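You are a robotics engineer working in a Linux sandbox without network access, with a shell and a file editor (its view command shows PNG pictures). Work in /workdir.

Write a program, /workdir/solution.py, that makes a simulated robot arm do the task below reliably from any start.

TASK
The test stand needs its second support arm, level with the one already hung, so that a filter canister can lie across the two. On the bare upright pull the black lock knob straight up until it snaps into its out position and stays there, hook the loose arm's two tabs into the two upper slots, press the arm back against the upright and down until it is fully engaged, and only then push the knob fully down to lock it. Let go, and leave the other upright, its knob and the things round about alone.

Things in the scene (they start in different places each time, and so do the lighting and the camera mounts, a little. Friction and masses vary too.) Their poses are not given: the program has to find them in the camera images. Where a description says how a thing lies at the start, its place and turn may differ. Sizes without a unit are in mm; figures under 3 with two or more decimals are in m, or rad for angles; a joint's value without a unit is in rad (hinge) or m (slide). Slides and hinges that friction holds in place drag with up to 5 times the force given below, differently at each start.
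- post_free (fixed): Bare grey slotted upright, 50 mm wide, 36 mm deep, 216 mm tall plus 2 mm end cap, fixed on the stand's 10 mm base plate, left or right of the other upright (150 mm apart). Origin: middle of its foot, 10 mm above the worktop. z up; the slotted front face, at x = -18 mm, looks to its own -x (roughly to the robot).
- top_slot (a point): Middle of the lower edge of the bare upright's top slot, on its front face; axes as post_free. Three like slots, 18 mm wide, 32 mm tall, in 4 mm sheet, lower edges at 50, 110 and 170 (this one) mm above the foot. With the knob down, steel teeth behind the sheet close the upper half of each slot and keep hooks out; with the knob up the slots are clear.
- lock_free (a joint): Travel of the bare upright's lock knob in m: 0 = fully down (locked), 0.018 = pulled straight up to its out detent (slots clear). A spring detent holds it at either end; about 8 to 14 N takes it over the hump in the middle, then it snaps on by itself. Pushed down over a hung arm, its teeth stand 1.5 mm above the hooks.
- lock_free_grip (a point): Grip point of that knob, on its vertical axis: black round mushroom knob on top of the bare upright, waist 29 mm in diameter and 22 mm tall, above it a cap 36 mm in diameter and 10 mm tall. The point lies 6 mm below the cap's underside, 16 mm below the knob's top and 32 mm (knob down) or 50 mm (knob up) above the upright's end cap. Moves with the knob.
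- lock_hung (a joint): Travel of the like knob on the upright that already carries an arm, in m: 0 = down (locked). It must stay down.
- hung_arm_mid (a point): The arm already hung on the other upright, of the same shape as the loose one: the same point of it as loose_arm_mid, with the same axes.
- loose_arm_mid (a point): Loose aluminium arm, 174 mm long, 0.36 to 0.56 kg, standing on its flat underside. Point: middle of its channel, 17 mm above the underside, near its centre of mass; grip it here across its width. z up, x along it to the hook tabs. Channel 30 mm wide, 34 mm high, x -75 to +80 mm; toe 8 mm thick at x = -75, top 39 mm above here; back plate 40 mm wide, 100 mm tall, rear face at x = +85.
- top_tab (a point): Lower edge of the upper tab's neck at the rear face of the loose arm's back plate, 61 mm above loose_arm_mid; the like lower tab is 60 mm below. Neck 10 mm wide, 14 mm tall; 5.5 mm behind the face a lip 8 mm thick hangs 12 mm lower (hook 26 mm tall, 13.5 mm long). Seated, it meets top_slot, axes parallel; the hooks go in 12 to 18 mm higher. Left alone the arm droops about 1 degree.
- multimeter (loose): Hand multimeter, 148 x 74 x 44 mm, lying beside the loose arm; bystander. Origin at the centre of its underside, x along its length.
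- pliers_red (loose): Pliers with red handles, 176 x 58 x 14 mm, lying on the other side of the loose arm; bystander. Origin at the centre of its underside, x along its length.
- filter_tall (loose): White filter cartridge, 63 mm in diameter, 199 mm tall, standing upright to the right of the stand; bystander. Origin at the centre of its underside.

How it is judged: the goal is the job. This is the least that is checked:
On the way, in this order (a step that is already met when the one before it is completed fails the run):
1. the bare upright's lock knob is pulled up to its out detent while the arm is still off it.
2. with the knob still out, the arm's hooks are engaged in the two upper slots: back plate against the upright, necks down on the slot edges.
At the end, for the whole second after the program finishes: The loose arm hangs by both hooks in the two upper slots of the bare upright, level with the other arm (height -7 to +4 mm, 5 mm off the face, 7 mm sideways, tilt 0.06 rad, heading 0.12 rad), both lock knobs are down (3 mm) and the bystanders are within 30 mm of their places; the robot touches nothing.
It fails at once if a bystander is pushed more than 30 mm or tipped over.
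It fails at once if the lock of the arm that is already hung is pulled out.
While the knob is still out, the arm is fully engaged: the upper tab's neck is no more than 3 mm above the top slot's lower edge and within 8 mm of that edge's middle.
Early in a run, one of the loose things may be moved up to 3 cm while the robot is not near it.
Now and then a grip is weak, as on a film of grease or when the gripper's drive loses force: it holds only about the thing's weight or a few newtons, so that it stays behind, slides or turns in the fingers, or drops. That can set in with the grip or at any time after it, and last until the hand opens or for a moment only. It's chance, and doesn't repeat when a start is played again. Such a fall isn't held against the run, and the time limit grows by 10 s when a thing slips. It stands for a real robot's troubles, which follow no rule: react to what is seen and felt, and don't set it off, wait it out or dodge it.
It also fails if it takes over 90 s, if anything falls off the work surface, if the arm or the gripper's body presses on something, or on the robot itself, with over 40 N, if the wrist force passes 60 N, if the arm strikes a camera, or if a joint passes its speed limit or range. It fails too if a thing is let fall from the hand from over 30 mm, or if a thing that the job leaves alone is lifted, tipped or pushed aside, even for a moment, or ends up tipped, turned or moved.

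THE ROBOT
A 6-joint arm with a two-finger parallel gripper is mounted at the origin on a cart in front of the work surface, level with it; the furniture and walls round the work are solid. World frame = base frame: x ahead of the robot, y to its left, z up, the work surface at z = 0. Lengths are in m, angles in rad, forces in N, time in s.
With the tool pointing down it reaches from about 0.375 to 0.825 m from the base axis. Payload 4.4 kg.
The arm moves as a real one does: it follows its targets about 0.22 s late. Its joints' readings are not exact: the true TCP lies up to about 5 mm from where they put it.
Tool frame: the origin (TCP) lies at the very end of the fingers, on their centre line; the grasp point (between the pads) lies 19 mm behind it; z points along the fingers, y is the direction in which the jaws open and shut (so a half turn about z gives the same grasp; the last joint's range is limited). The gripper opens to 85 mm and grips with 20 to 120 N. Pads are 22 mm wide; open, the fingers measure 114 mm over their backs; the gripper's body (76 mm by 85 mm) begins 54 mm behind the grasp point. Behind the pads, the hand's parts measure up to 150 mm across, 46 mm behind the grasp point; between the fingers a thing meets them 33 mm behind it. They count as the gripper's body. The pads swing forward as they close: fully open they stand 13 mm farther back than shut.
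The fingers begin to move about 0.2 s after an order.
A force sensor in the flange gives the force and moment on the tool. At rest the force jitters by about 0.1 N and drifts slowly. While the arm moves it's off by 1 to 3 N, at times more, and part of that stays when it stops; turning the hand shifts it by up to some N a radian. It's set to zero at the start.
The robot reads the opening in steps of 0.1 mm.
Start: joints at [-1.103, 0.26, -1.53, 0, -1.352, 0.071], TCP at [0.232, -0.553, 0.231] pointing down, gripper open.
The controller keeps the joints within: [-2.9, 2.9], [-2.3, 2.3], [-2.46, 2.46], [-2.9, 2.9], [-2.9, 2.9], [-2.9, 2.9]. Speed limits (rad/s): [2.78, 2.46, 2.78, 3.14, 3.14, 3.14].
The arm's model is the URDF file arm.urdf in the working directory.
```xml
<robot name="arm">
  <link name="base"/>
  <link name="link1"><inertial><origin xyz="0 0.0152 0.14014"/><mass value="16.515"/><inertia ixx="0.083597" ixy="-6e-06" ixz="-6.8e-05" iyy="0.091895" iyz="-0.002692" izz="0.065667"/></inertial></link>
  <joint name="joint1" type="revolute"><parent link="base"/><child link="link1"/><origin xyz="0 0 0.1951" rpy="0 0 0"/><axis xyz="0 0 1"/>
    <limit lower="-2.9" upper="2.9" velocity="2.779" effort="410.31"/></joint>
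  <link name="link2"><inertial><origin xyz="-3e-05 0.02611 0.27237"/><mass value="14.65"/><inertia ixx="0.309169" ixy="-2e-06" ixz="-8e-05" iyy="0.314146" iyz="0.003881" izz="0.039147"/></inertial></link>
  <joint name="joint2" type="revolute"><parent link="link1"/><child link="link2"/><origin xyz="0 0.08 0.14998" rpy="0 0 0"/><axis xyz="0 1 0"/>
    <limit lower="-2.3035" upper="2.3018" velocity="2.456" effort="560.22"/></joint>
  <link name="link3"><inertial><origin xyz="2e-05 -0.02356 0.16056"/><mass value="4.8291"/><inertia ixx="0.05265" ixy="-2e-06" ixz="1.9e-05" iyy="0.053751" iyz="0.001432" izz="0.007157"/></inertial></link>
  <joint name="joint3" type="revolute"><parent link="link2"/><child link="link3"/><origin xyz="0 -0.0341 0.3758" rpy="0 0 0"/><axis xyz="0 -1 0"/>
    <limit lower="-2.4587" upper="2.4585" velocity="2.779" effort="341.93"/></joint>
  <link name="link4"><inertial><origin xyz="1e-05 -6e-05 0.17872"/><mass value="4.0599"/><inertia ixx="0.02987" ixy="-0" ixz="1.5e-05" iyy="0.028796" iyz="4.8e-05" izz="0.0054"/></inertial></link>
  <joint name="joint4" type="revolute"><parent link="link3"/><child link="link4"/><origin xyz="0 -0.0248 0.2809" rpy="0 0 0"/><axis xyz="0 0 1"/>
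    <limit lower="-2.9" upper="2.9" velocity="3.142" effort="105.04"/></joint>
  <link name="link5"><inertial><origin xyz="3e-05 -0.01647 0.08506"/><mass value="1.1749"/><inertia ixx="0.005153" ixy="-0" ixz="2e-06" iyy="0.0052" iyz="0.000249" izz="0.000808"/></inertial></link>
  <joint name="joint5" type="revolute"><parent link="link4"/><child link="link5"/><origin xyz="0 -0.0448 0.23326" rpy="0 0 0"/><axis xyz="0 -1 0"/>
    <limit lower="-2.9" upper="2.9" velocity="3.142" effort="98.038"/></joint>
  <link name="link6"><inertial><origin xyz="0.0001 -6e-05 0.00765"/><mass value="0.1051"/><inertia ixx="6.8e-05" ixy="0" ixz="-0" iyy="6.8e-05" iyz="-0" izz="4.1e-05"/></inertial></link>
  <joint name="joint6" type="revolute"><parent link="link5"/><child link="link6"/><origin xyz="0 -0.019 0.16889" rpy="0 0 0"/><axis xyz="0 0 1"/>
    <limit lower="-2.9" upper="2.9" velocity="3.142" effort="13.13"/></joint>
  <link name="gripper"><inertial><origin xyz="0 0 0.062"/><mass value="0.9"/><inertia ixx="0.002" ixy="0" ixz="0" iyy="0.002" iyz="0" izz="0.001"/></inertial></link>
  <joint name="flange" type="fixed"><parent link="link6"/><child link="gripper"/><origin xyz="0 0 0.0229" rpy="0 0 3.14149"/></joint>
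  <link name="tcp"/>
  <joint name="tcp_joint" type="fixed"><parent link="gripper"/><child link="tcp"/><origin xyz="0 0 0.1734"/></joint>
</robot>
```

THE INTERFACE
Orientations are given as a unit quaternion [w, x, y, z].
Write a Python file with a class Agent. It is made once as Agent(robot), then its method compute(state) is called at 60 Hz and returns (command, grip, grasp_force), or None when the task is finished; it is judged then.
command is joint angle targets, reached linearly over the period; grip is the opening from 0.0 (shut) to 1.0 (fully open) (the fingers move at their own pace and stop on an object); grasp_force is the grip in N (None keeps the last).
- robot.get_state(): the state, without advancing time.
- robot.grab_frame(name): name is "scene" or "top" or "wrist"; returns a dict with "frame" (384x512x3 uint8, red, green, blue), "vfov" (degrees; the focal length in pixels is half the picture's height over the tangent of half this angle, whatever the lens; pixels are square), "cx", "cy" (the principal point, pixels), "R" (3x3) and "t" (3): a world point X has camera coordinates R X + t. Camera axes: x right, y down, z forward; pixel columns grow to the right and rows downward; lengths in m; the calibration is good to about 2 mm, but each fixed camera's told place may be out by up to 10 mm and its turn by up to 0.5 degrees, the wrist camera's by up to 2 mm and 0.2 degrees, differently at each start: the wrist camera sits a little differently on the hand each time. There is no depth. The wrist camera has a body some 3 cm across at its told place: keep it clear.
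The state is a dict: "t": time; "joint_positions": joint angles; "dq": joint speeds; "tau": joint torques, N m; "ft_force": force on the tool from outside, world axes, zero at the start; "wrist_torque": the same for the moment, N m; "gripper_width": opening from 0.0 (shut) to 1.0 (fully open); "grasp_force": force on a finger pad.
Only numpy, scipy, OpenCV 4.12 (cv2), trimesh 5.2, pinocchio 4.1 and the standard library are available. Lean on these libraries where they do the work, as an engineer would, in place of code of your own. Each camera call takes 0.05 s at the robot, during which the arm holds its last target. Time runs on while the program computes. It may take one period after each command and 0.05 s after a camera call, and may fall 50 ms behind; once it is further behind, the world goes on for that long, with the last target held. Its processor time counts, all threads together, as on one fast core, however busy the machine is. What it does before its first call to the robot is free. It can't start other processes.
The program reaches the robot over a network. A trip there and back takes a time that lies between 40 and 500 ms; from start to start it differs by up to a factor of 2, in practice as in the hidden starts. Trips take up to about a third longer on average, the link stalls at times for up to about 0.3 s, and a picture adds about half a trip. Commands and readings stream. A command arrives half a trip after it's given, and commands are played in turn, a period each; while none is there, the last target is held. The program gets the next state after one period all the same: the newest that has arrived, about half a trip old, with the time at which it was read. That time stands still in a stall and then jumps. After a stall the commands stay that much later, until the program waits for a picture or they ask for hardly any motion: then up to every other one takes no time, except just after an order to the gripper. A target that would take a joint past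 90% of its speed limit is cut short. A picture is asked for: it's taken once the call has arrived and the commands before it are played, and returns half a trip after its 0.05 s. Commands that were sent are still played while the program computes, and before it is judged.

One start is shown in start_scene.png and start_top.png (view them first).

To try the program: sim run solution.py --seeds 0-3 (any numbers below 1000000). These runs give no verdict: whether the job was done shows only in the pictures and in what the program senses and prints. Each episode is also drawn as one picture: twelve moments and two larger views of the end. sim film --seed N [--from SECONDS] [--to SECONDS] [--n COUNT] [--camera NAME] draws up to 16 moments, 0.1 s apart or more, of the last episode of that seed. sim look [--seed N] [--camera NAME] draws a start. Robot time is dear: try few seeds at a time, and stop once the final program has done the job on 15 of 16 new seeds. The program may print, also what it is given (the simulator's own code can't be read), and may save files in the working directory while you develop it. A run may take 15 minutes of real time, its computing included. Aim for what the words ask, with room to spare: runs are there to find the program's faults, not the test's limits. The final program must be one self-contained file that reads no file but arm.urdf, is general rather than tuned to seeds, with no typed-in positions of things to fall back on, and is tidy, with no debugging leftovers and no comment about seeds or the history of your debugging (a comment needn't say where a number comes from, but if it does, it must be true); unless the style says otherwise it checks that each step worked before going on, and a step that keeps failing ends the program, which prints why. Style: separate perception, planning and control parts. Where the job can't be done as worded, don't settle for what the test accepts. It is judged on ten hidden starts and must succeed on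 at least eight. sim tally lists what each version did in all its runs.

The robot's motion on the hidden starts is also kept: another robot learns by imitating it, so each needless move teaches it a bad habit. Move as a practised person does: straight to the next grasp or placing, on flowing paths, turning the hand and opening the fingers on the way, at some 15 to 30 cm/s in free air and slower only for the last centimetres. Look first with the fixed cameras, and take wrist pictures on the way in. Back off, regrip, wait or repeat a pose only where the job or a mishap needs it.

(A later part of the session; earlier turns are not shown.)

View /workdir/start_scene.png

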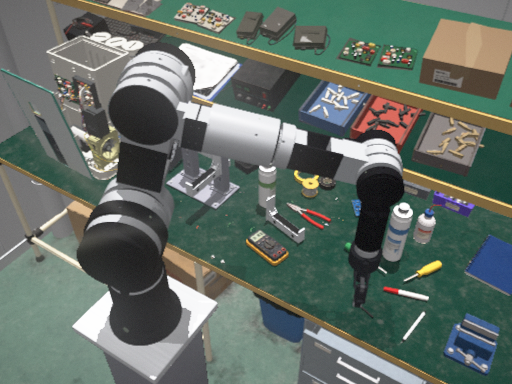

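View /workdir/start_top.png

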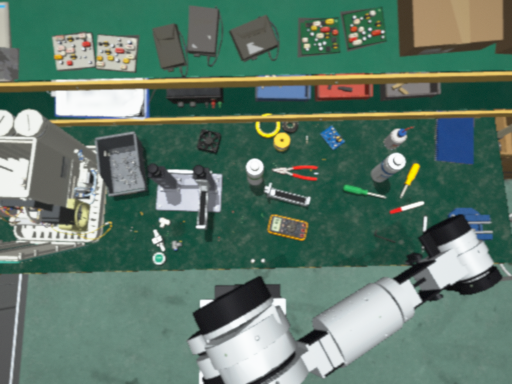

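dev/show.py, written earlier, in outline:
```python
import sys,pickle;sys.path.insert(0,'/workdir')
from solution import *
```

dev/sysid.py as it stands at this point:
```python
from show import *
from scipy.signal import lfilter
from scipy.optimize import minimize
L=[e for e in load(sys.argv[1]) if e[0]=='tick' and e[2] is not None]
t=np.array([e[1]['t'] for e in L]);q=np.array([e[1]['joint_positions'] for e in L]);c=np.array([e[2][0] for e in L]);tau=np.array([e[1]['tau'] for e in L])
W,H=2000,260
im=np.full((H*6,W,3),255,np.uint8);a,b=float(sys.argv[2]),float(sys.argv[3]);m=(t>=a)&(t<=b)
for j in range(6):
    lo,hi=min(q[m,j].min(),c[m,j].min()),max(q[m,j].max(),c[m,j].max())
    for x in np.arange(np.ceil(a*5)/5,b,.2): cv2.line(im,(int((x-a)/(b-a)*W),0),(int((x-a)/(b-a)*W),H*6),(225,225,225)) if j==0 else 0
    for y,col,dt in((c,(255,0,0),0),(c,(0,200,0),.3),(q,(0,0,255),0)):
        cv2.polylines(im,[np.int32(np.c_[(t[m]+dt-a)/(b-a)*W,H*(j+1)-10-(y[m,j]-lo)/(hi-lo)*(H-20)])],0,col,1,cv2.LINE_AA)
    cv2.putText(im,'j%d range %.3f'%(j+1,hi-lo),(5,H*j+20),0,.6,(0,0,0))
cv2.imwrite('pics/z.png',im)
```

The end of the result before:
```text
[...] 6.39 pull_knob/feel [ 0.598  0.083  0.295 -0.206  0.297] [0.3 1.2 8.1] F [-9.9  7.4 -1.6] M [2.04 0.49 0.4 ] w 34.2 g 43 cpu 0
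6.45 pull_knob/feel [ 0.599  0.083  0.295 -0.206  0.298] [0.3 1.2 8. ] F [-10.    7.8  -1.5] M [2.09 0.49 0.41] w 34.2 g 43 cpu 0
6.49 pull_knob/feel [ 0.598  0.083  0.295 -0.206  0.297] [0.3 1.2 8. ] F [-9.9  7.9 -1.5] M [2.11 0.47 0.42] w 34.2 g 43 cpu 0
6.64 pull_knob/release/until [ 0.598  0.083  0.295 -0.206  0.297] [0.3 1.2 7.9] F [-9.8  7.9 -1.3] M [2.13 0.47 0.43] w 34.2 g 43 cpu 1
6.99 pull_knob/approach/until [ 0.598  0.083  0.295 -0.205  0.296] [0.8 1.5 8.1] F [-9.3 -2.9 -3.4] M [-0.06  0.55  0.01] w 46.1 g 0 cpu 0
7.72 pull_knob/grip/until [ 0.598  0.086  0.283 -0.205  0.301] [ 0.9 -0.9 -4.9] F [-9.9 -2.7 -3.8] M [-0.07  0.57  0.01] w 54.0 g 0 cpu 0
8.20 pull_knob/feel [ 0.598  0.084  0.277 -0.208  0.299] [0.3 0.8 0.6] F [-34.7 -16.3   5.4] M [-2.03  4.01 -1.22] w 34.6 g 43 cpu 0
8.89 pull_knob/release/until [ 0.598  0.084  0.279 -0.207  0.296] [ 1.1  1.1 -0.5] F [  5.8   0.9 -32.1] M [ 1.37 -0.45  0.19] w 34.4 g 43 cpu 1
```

```bash
cd /workdir; cat > dev/j.py <<'E'
from show import *
K=Kinematics()
L=[e for e in load(sys.argv[1]) if e[0]=='tick' and e[2] is not None]
for e in L[::int(sys.argv[4])]:
    st=e[1]
    if float(sys.argv[2])<st['t']<float(sys.argv[3]):
        q=st['joint_positions'];g=pin.computeGeneralizedGravity(K.model,K.data,q).copy()
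        print('%.2f'%st['t'],(hand_pose(K.forward(q))[:3]*1000).round(1),((hand_pose(K.forward(e[2][0]))-hand_pose(K.forward(q)))[:3]*1000).round(1),'e',((e[2][0]-q)*1000).round(1),'tau',(st['tau']-g).round(1),'F',st['ft_force'].round(0),'w%.0f'%(st['gripper_width']*85))
E
python dev/j.py 56d72 4.2 9 4;  python dev/sysid.py 56d72 4 9
```

View /workdir/pics/z.png

```text
4.22 [598.3  84.  281.7] [ 0.5  0.7 -3.7] e [ 1.   6.1 -0.7 -0.5  3.8  0.7] tau [ 25.9  32.2 -19.4  -6.4   6.5   0.7] F [-9. -3. -3.] w58
4.28 [598.6  84.3 280. ] [ 0.2  0.4 -2. ] e [ 0.6  3.  -0.7 -0.2  2.1  0.5] tau [ 21.1  22.7 -22.   -6.3   6.4   0.7] F [-9. -3. -3.] w58
4.34 [598.7  84.6 278.9] [ 0.1  0.1 -0.9] e [ 0.2  1.  -0.7 -0.2  1.3  0.3] tau [ 19.7  19.2 -22.9  -6.4   6.4   0.7] F [-10.  -3.  -4.] w58
4.41 [598.8  84.8 278.2] [ 0.  -0.1 -0.2] e [-0.2 -0.2 -0.6 -0.1  0.7  0.2] tau [ 19.7  20.6 -23.9  -6.4   6.5   0.7] F [-10.  -3.  -3.] w58
4.48 [598.9  84.9 278.1] [-0.1 -0.2 -0.1] e [-0.3 -0.4 -0.7 -0.1  0.4  0.1] tau [ 20.1  24.2 -24.9  -6.4   6.5   0.7] F [-10.  -3.  -3.] w50
4.55 [598.9  84.9 278.2] [-0.2 -0.2 -0.2] e [-0.3 -0.4 -0.7 -0.   0.2  0.1] tau [ 19.7  23.3 -25.8  -6.3   6.5   0.7] F [-10.  -3.  -3.] w40
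4.61 [599.1  83.9 278.5] [-0.3  0.8 -0.5] e [-0.2 -0.3 -0.6  3.3  0.8 -0.5] tau [ 19.5  23.  -26.2   0.6   6.6   0.5] F [-39. -18.  14.] w34
4.68 [599.1  83.9 278.5] [-0.3  0.8 -0.5] e [-0.2 -0.3 -0.6  3.6  0.8 -0.6] tau [ 19.5  23.  -26.3  -1.1   6.7   0.5] F [-40. -14.  13.] w34
4.75 [599.1  83.9 278.5] [-0.4  0.8 -0.3] e [-0.2 -0.4 -0.3  3.6  0.3 -0.7] tau [ 19.5  23.1 -26.4  -1.1   6.7   0.5] F [-40. -14.  13.] w34
4.81 [599.1  83.8 278.5] [-0.3  0.9  0.6] e [-0.2 -0.9  1.   3.8 -1.3 -1. ] tau [ 19.5  23.  -26.3  -1.1   6.7   0.5] F [-40. -14.  13.] w34
4.88 [599.1  83.9 278.5] [-0.4  0.8  2.3] e [-0.2 -2.   3.4  4.  -4.7 -1.7] tau [ 19.5  22.6 -25.8  -1.1   6.6   0.5] F [-40. -14.  13.] w34
4.95 [599.1  83.9 278.5] [-0.4  0.8  4.6] e [-0.2 -3.2  6.6  4.4 -9.2 -2.5] tau [ 19.5  20.  -22.7  -1.    5.7   0.5] F [-40. -14.  13.] w34
5.01 [599.1  83.9 278.5] [-0.3  0.8  6.9] e [ -0.2  -4.6  10.    4.8 -13.9  -3.3] tau [ 19.6  15.6 -17.1  -0.9   4.1   0.4] F [-40. -14.  13.] w34
5.08 [599.1  83.9 278.5] [-0.3  0.8  9.3] e [ -0.2  -5.8  13.5   5.2 -18.4  -4.2] tau [19.6  7.1 -5.7 -0.5  1.1  0.2] F [-38. -14.  13.] w34
5.14 [598.9  83.8 278.5] [-0.1  0.9 11.7] e [ -0.2  -7.1  16.8   5.6 -22.4  -5. ] tau [19.6 -0.8  5.6 -0.1 -1.8 -0. ] F [-28. -10.  13.] w34
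5.22 [598.6  83.7 278.5] [ 0.1  1.  13.8] e [ -0.2  -8.2  19.9   5.9 -25.7  -5.7] tau [ 19.7 -11.6  22.1   0.4  -6.   -0.3] F [-16.  -5.  14.] w34
5.28 [598.4  83.6 278.6] [ 0.3  1.1 15.3] e [ -0.2  -9.1  21.8   6.1 -27.6  -6.3] tau [ 19.7 -21.4  28.6   0.9  -9.   -0.6] F [-4. -2. -2.] w34
5.34 [598.3  83.5 279.3] [ 0.5  1.2 15.8] e [ -0.2  -9.8  21.9   6.2 -27.2  -6.7] tau [ 19.7 -32.3  34.6   1.9 -11.2  -1. ] F [  5.   3. -16.] w34
5.42 [598.3  83.5 280.9] [ 0.4  1.2 15. ] e [ -0.3 -10.1  19.8   6.3 -24.6  -6. ] tau [ 19.7 -41.4  29.5   2.4 -11.1  -0.9] F [  2.   7. -13.] w34
5.48 [598.4  83.4 282.5] [ 0.3  1.3 14.2] e [ -0.3 -10.5  17.6   6.3 -21.8  -5.8] tau [ 19.2 -47.   25.    2.9 -10.   -0.9] F [ -2.  10. -11.] w34
5.54 [598.4  83.5 284. ] [ 0.3  1.2 13.5] e [ -0.6 -10.6  16.3   6.5 -20.1  -5.6] tau [ 15.1 -44.4  24.    3.2  -9.3  -0.9] F [ -3.   6. -10.] w34
5.60 [598.4  83.5 285.2] [ 0.3  1.2 13.1] e [ -0.8 -10.4  15.6   6.7 -19.   -5.5] tau [ 15.8 -40.4  24.6   3.4  -9.   -0.9] F [-4.  4. -9.] w34
5.67 [598.4  83.5 286.6] [ 0.3  1.2 12.5] e [ -0.8  -9.8  15.    6.8 -18.1  -5.4] tau [ 16.4 -36.1  25.6   3.7  -9.   -1. ] F [-4.  6. -8.] w34
5.75 [598.4  83.5 287.9] [ 0.3  1.2 12. ] e [ -0.9  -9.3  14.7   6.9 -17.5  -5.3] tau [ 15.7 -34.1  26.    4.   -9.1  -1. ] F [-5.  6. -7.] w34
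5.82 [598.4  83.5 288.9] [ 0.3  1.2 11.8] e [ -0.9  -9.   14.6   7.  -17.2  -5.2] tau [ 15.4 -33.8  25.8   4.2  -8.9  -0.9] F [-6.  7. -6.] w34
5.88 [598.5  83.5 289.8] [ 0.3  1.2 11.7] e [ -1.   -8.9  14.5   7.1 -17.1  -5.2] tau [ 15.1 -34.3  25.6   4.4  -8.8  -0.9] F [-6.  7. -6.] w34
5.95 [598.5  83.4 290.7] [ 0.3  1.3 11.6] e [ -1.   -8.8  14.3   7.2 -16.8  -5.2] tau [ 14.9 -34.8  25.5   4.6  -8.8  -0.9] F [-7.  8. -5.] w34
6.02 [598.5  83.5 291.5] [ 0.3  1.2 11.2] e [ -1.1  -8.7  13.8   7.3 -16.1  -5.1] tau [ 14.6 -35.   25.4   4.8  -8.7  -0.9] F [-8.  9. -4.] w34
6.08 [598.4  83.5 292.3] [ 0.3  1.2 10.7] e [ -1.1  -8.4  12.9   6.9 -14.9  -4.8] tau [ 14.8 -34.7  25.1   3.9  -8.5  -1. ] F [-6.  5. -4.] w34
6.15 [598.5  83.5 293.1] [0.3 1.2 9.9] e [ -1.1  -8.   11.8   6.8 -13.4  -4.6] tau [ 14.8 -34.   24.4   4.3  -8.3  -0.9] F [-7.  5. -3.] w34
6.22 [598.5  83.5 293.9] [0.3 1.2 9.2] e [ -1.1  -7.7  10.7   6.9 -12.1  -4.4] tau [ 14.8 -33.   23.7   4.4  -8.1  -0.9] F [-8.  6. -3.] w34
6.28 [598.5  83.5 294.3] [0.3 1.2 8.7] e [ -1.1  -7.4  10.    6.8 -11.1  -4.3] tau [ 14.8 -32.2  23.3   4.5  -8.   -1. ] F [-9.  7. -2.] w34
6.35 [598.5  83.5 294.7] [0.3 1.2 8.3] e [ -1.1  -7.2   9.5   6.8 -10.4  -4.2] tau [ 14.8 -31.7  23.4   4.6  -7.9  -0.9] F [-10.   7.  -2.] w34
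6.41 [598.5  83.5 294.9] [0.3 1.2 8.1] e [ -1.1  -7.    9.2   6.8 -10.1  -4.1] tau [ 14.8 -31.8  23.6   4.6  -7.9  -1. ] F [-10.   8.  -2.] w34
6.47 [598.5  83.5 295. ] [0.3 1.2 8. ] e [-1.1 -7.   9.1  6.8 -9.9 -4.1] tau [ 14.8 -32.1  23.9   4.6  -7.9  -1. ] F [-10.   8.  -1.] w34
6.54 [598.5  83.5 295. ] [0.3 1.2 8. ] e [-1.1 -6.9  9.1  6.8 -9.8 -4.1] tau [ 14.8 -32.4  23.9   4.6  -8.   -1. ] F [-10.   8.  -1.] w34
6.61 [598.5  83.5 295.1] [0.3 1.2 7.9] e [-1.1 -7.   9.   6.8 -9.8 -4.1] tau [ 14.8 -32.4  24.    4.6  -8.   -1. ] F [-10.   8.  -2.] w34
6.67 [598.5  83.5 295.1] [0.3 1.2 7.9] e [-1.1 -7.   9.   6.8 -9.7 -4. ] tau [ 14.8 -32.4  24.    4.6  -8.   -0.9] F [-10.   8.  -1.] w34
6.74 [598.5  83.5 295.1] [0.3 1.2 7.9] e [-1.1 -7.   9.   6.8 -9.7 -4.1] tau [ 14.8 -32.4  24.    4.6  -8.   -1. ] F [-10.   8.  -1.] w34
6.81 [598.5  83.5 295.1] [0.3 1.2 7.9] e [-1.1 -7.   8.9  6.8 -9.7 -4. ] tau [ 14.8 -32.4  24.    4.6  -8.   -1. ] F [-10.   8.  -1.] w34
6.88 [598.5  83.5 295.1] [0.3 1.2 7.9] e [-1.1 -7.   9.   6.8 -9.7 -4. ] tau [ 14.8 -32.4  24.    4.6  -8.   -1. ] F [-10.   8.  -1.] w34
6.94 [598.4  83.3 295. ] [0.4 1.4 8. ] e [-1.1 -7.   9.   7.  -9.3 -3.3] tau [ 14.8 -32.5  24.    4.6  -6.9  -0.7] F [-9. -3. -4.] w39
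7.01 [597.8  83.1 294.9] [1.  1.6 8.1] e [-1.1 -7.   9.   7.  -7.3 -2.7] tau [ 13.3 -44.8  33.6   7.1  -6.6  -0.7] F [-10.  -3.  -3.] w49
7.08 [597.4  83.4 295.6] [1.3 1.3 6.8] e [-1.1 -6.1  6.8  5.3 -3.9 -1.7] tau [ 11.4 -47.4  33.3   6.4  -6.4  -0.7] F [-9. -3. -4.] w54
7.15 [597.8  84.1 297.5] [0.9 0.6 2.5] e [-1.1 -3.6  0.8  3.2  2.1 -0.4] tau [  9.8 -42.2  28.1   6.2  -6.5  -0.7] F [-10.  -3.  -3.] w54
7.22 [598.5  84.5 299.8] [ 0.2  0.2 -4.6] e [-1.1  0.6 -8.7  1.6 12.4  1.5] tau [  8.1 -33.4  22.5   6.4  -6.4  -0.7] F [-10.  -2.  -3.] w54
7.28 [599.   84.8 301.5] [ -0.2  -0.1 -12.6] e [ -1.1   5.5 -19.2  -0.   24.8   3.8] tau [  6.4 -23.5  16.9   6.4  -5.1  -0.7] F [-9. -3. -3.] w54
7.33 [599.   84.9 301.9] [ -0.2  -0.2 -18.7] e [ -1.1   9.4 -27.5  -1.3  36.1   5.9] tau [  5.1 -17.2   4.4   6.3  -1.4  -0.6] F [-9. -3. -3.] w54
7.42 [599.2  85.  302. ] [ -0.4  -0.3 -22.5] e [ -1.1  11.6 -32.7  -2.   42.7   7.2] tau [  2.9   3.3 -36.2   6.    9.   -0. ] F [-10.  -4.  -4.] w54
7.48 [601.3  85.9 301.5] [ -2.6  -1.2 -23.4] e [ -1.1  12.4 -32.4  -2.2  35.7   7.7] tau [  1.1  31.2 -53.1   5.3   6.6   0.7] F [-9. -3. -3.] w54
7.55 [601.8  86.3 298.1] [ -3.   -1.6 -20.1] e [ -1.1  12.4 -25.5  -2.2  25.3   5.7] tau [ -0.7  54.3 -44.6   4.2   6.4   0.6] F [-9. -2. -2.] w54
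7.62 [600.4  86.1 292.2] [ -1.6  -1.4 -14.2] e [ -1.2  11.  -15.7  -2.2  16.8   4. ] tau [ -2.5  56.  -26.    3.    6.4   0.7] F [-9. -3. -3.] w54
7.67 [598.8  85.8 286.7] [-0.1 -1.1 -8.7] e [-1.2  8.6 -8.1 -2.2 11.2  2.7] tau [ -4.1  46.  -14.3   2.    6.5   0.7] F [-10.  -3.  -3.] w54
7.75 [597.6  85.6 281.4] [ 1.1 -0.9 -3.4] e [-1.1  4.8 -2.3 -2.2  6.5  1.7] tau [ -6.1  29.6 -12.2   0.9   6.5   0.7] F [-10.  -3.  -3.] w54
7.81 [597.6  85.6 279.2] [ 1.2 -0.9 -1.2] e [-1.1  2.2 -0.8 -2.2  4.2  1.2] tau [ -7.7  20.5 -17.4   0.    6.5   0.7] F [-9. -3. -3.] w54
7.88 [598.   85.8 278.1] [ 0.8 -1.1 -0. ] e [-1.2  0.1 -0.8 -2.2  2.5  0.8] tau [ -9.5  17.1 -20.8  -0.9   6.4   0.7] F [-9. -3. -3.] w54
7.94 [598.2  85.9 277.6] [ 0.5 -1.2  0.4] e [-1.1 -0.8 -0.8 -2.2  1.5  0.5] tau [-11.3  20.1 -22.   -1.9   6.5   0.7] F [-9. -3. -3.] w54
8.01 [598.4  86.  277.7] [ 0.4 -1.3  0.3] e [-1.2 -0.8 -0.8 -2.2  1.   0.4] tau [-13.1  20.9 -23.1  -2.8   6.5   0.7] F [-9. -3. -3.] w52
8.08 [598.5  86.  277.7] [ 0.2 -1.3  0.3] e [-1.1 -0.8 -0.8 -2.2  0.6  0.3] tau [-15.1  18.8 -24.3  -3.8   6.5   0.7] F [-9. -3. -3.] w41
8.14 [598.6  84.3 277.8] [0.2 0.4 0.2] e [-0.4 -0.8 -0.4  1.8  1.4 -1.8] tau [ -0.7  18.4 -20.5   4.    6.7  -0. ] F [-44. -37.   3.] w35
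8.20 [598.4  83.9 277.4] [0.3 0.8 0.6] e [ 0.1 -0.8  0.4  1.8  1.1 -1.8] tau [ -8.5  18.4 -16.1   1.9   6.8  -0. ] F [-35. -16.   5.] w35
8.28 [598.3  83.9 277.2] [0.4 0.8 0.9] e [ 0.1 -0.9  0.9  1.8  0.7 -1.8] tau [ -8.5  18.5 -18.1   1.9   6.9   0. ] F [-30. -15.   5.] w35
8.35 [598.3  83.9 277.2] [0.5 0.8 1.6] e [ 0.1 -1.3  1.8  1.9 -0.6 -2.1] tau [ -8.6  18.5 -18.1   1.9   6.9  -0. ] F [-30. -15.   5.] w35
8.41 [598.3  83.9 277.2] [0.5 0.8 3.1] e [ 0.1 -2.1  4.   2.2 -3.5 -2.6] tau [ -8.5  18.2 -17.8   1.9   6.8   0. ] F [-30. -15.   5.] w35
8.47 [598.3  83.9 277.2] [0.4 0.8 5.2] e [ 0.1 -3.4  7.   2.6 -7.8 -3.4] tau [ -8.5  16.6 -16.    2.    6.3  -0. ] F [-30. -15.   5.] w35
8.54 [598.3  83.9 277.2] [0.4 0.8 7.6] e [  0.1  -4.7  10.5   3.  -12.5  -4.3] tau [ -8.5  12.4 -10.8   2.1   4.8  -0.1] F [-30. -15.   5.] w35
8.61 [598.3  83.9 277.2] [ 0.4  0.8 10. ] e [  0.1  -6.   13.9   3.4 -17.2  -5.1] tau [-8.5  5.6 -1.7  2.4  1.9 -0.2] F [-30. -15.   5.] w35
8.68 [598.3  83.9 277.2] [ 0.5  0.8 12.3] e [  0.1  -7.2  17.3   3.8 -21.7  -5.9] tau [-8.4 -4.2 12.2  2.8 -1.7 -0.4] F [-27. -14.   5.] w35
8.75 [598.   83.8 277.2] [ 0.7  0.9 14.6] e [  0.1  -8.5  20.5   4.1 -25.2  -6.7] tau [ -8.4 -13.8  26.5   3.3  -5.6  -0.7] F [-14.  -9.   5.] w35
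8.82 [597.8  83.8 277.5] [ 0.9  0.9 16.1] e [  0.1  -9.4  22.5   4.4 -27.3  -7.3] tau [ -8.3 -24.8  34.5   4.   -8.9  -1.1] F [-5. -4. -1.] w35
8.88 [597.7  83.7 278.6] [ 1.   1.  16.2] e [  0.1 -10.   21.9   4.4 -26.   -6.2] tau [ -8.2 -39.9  33.2   5.2 -10.   -0.9] F [  0.  -0. -11.] w35
```

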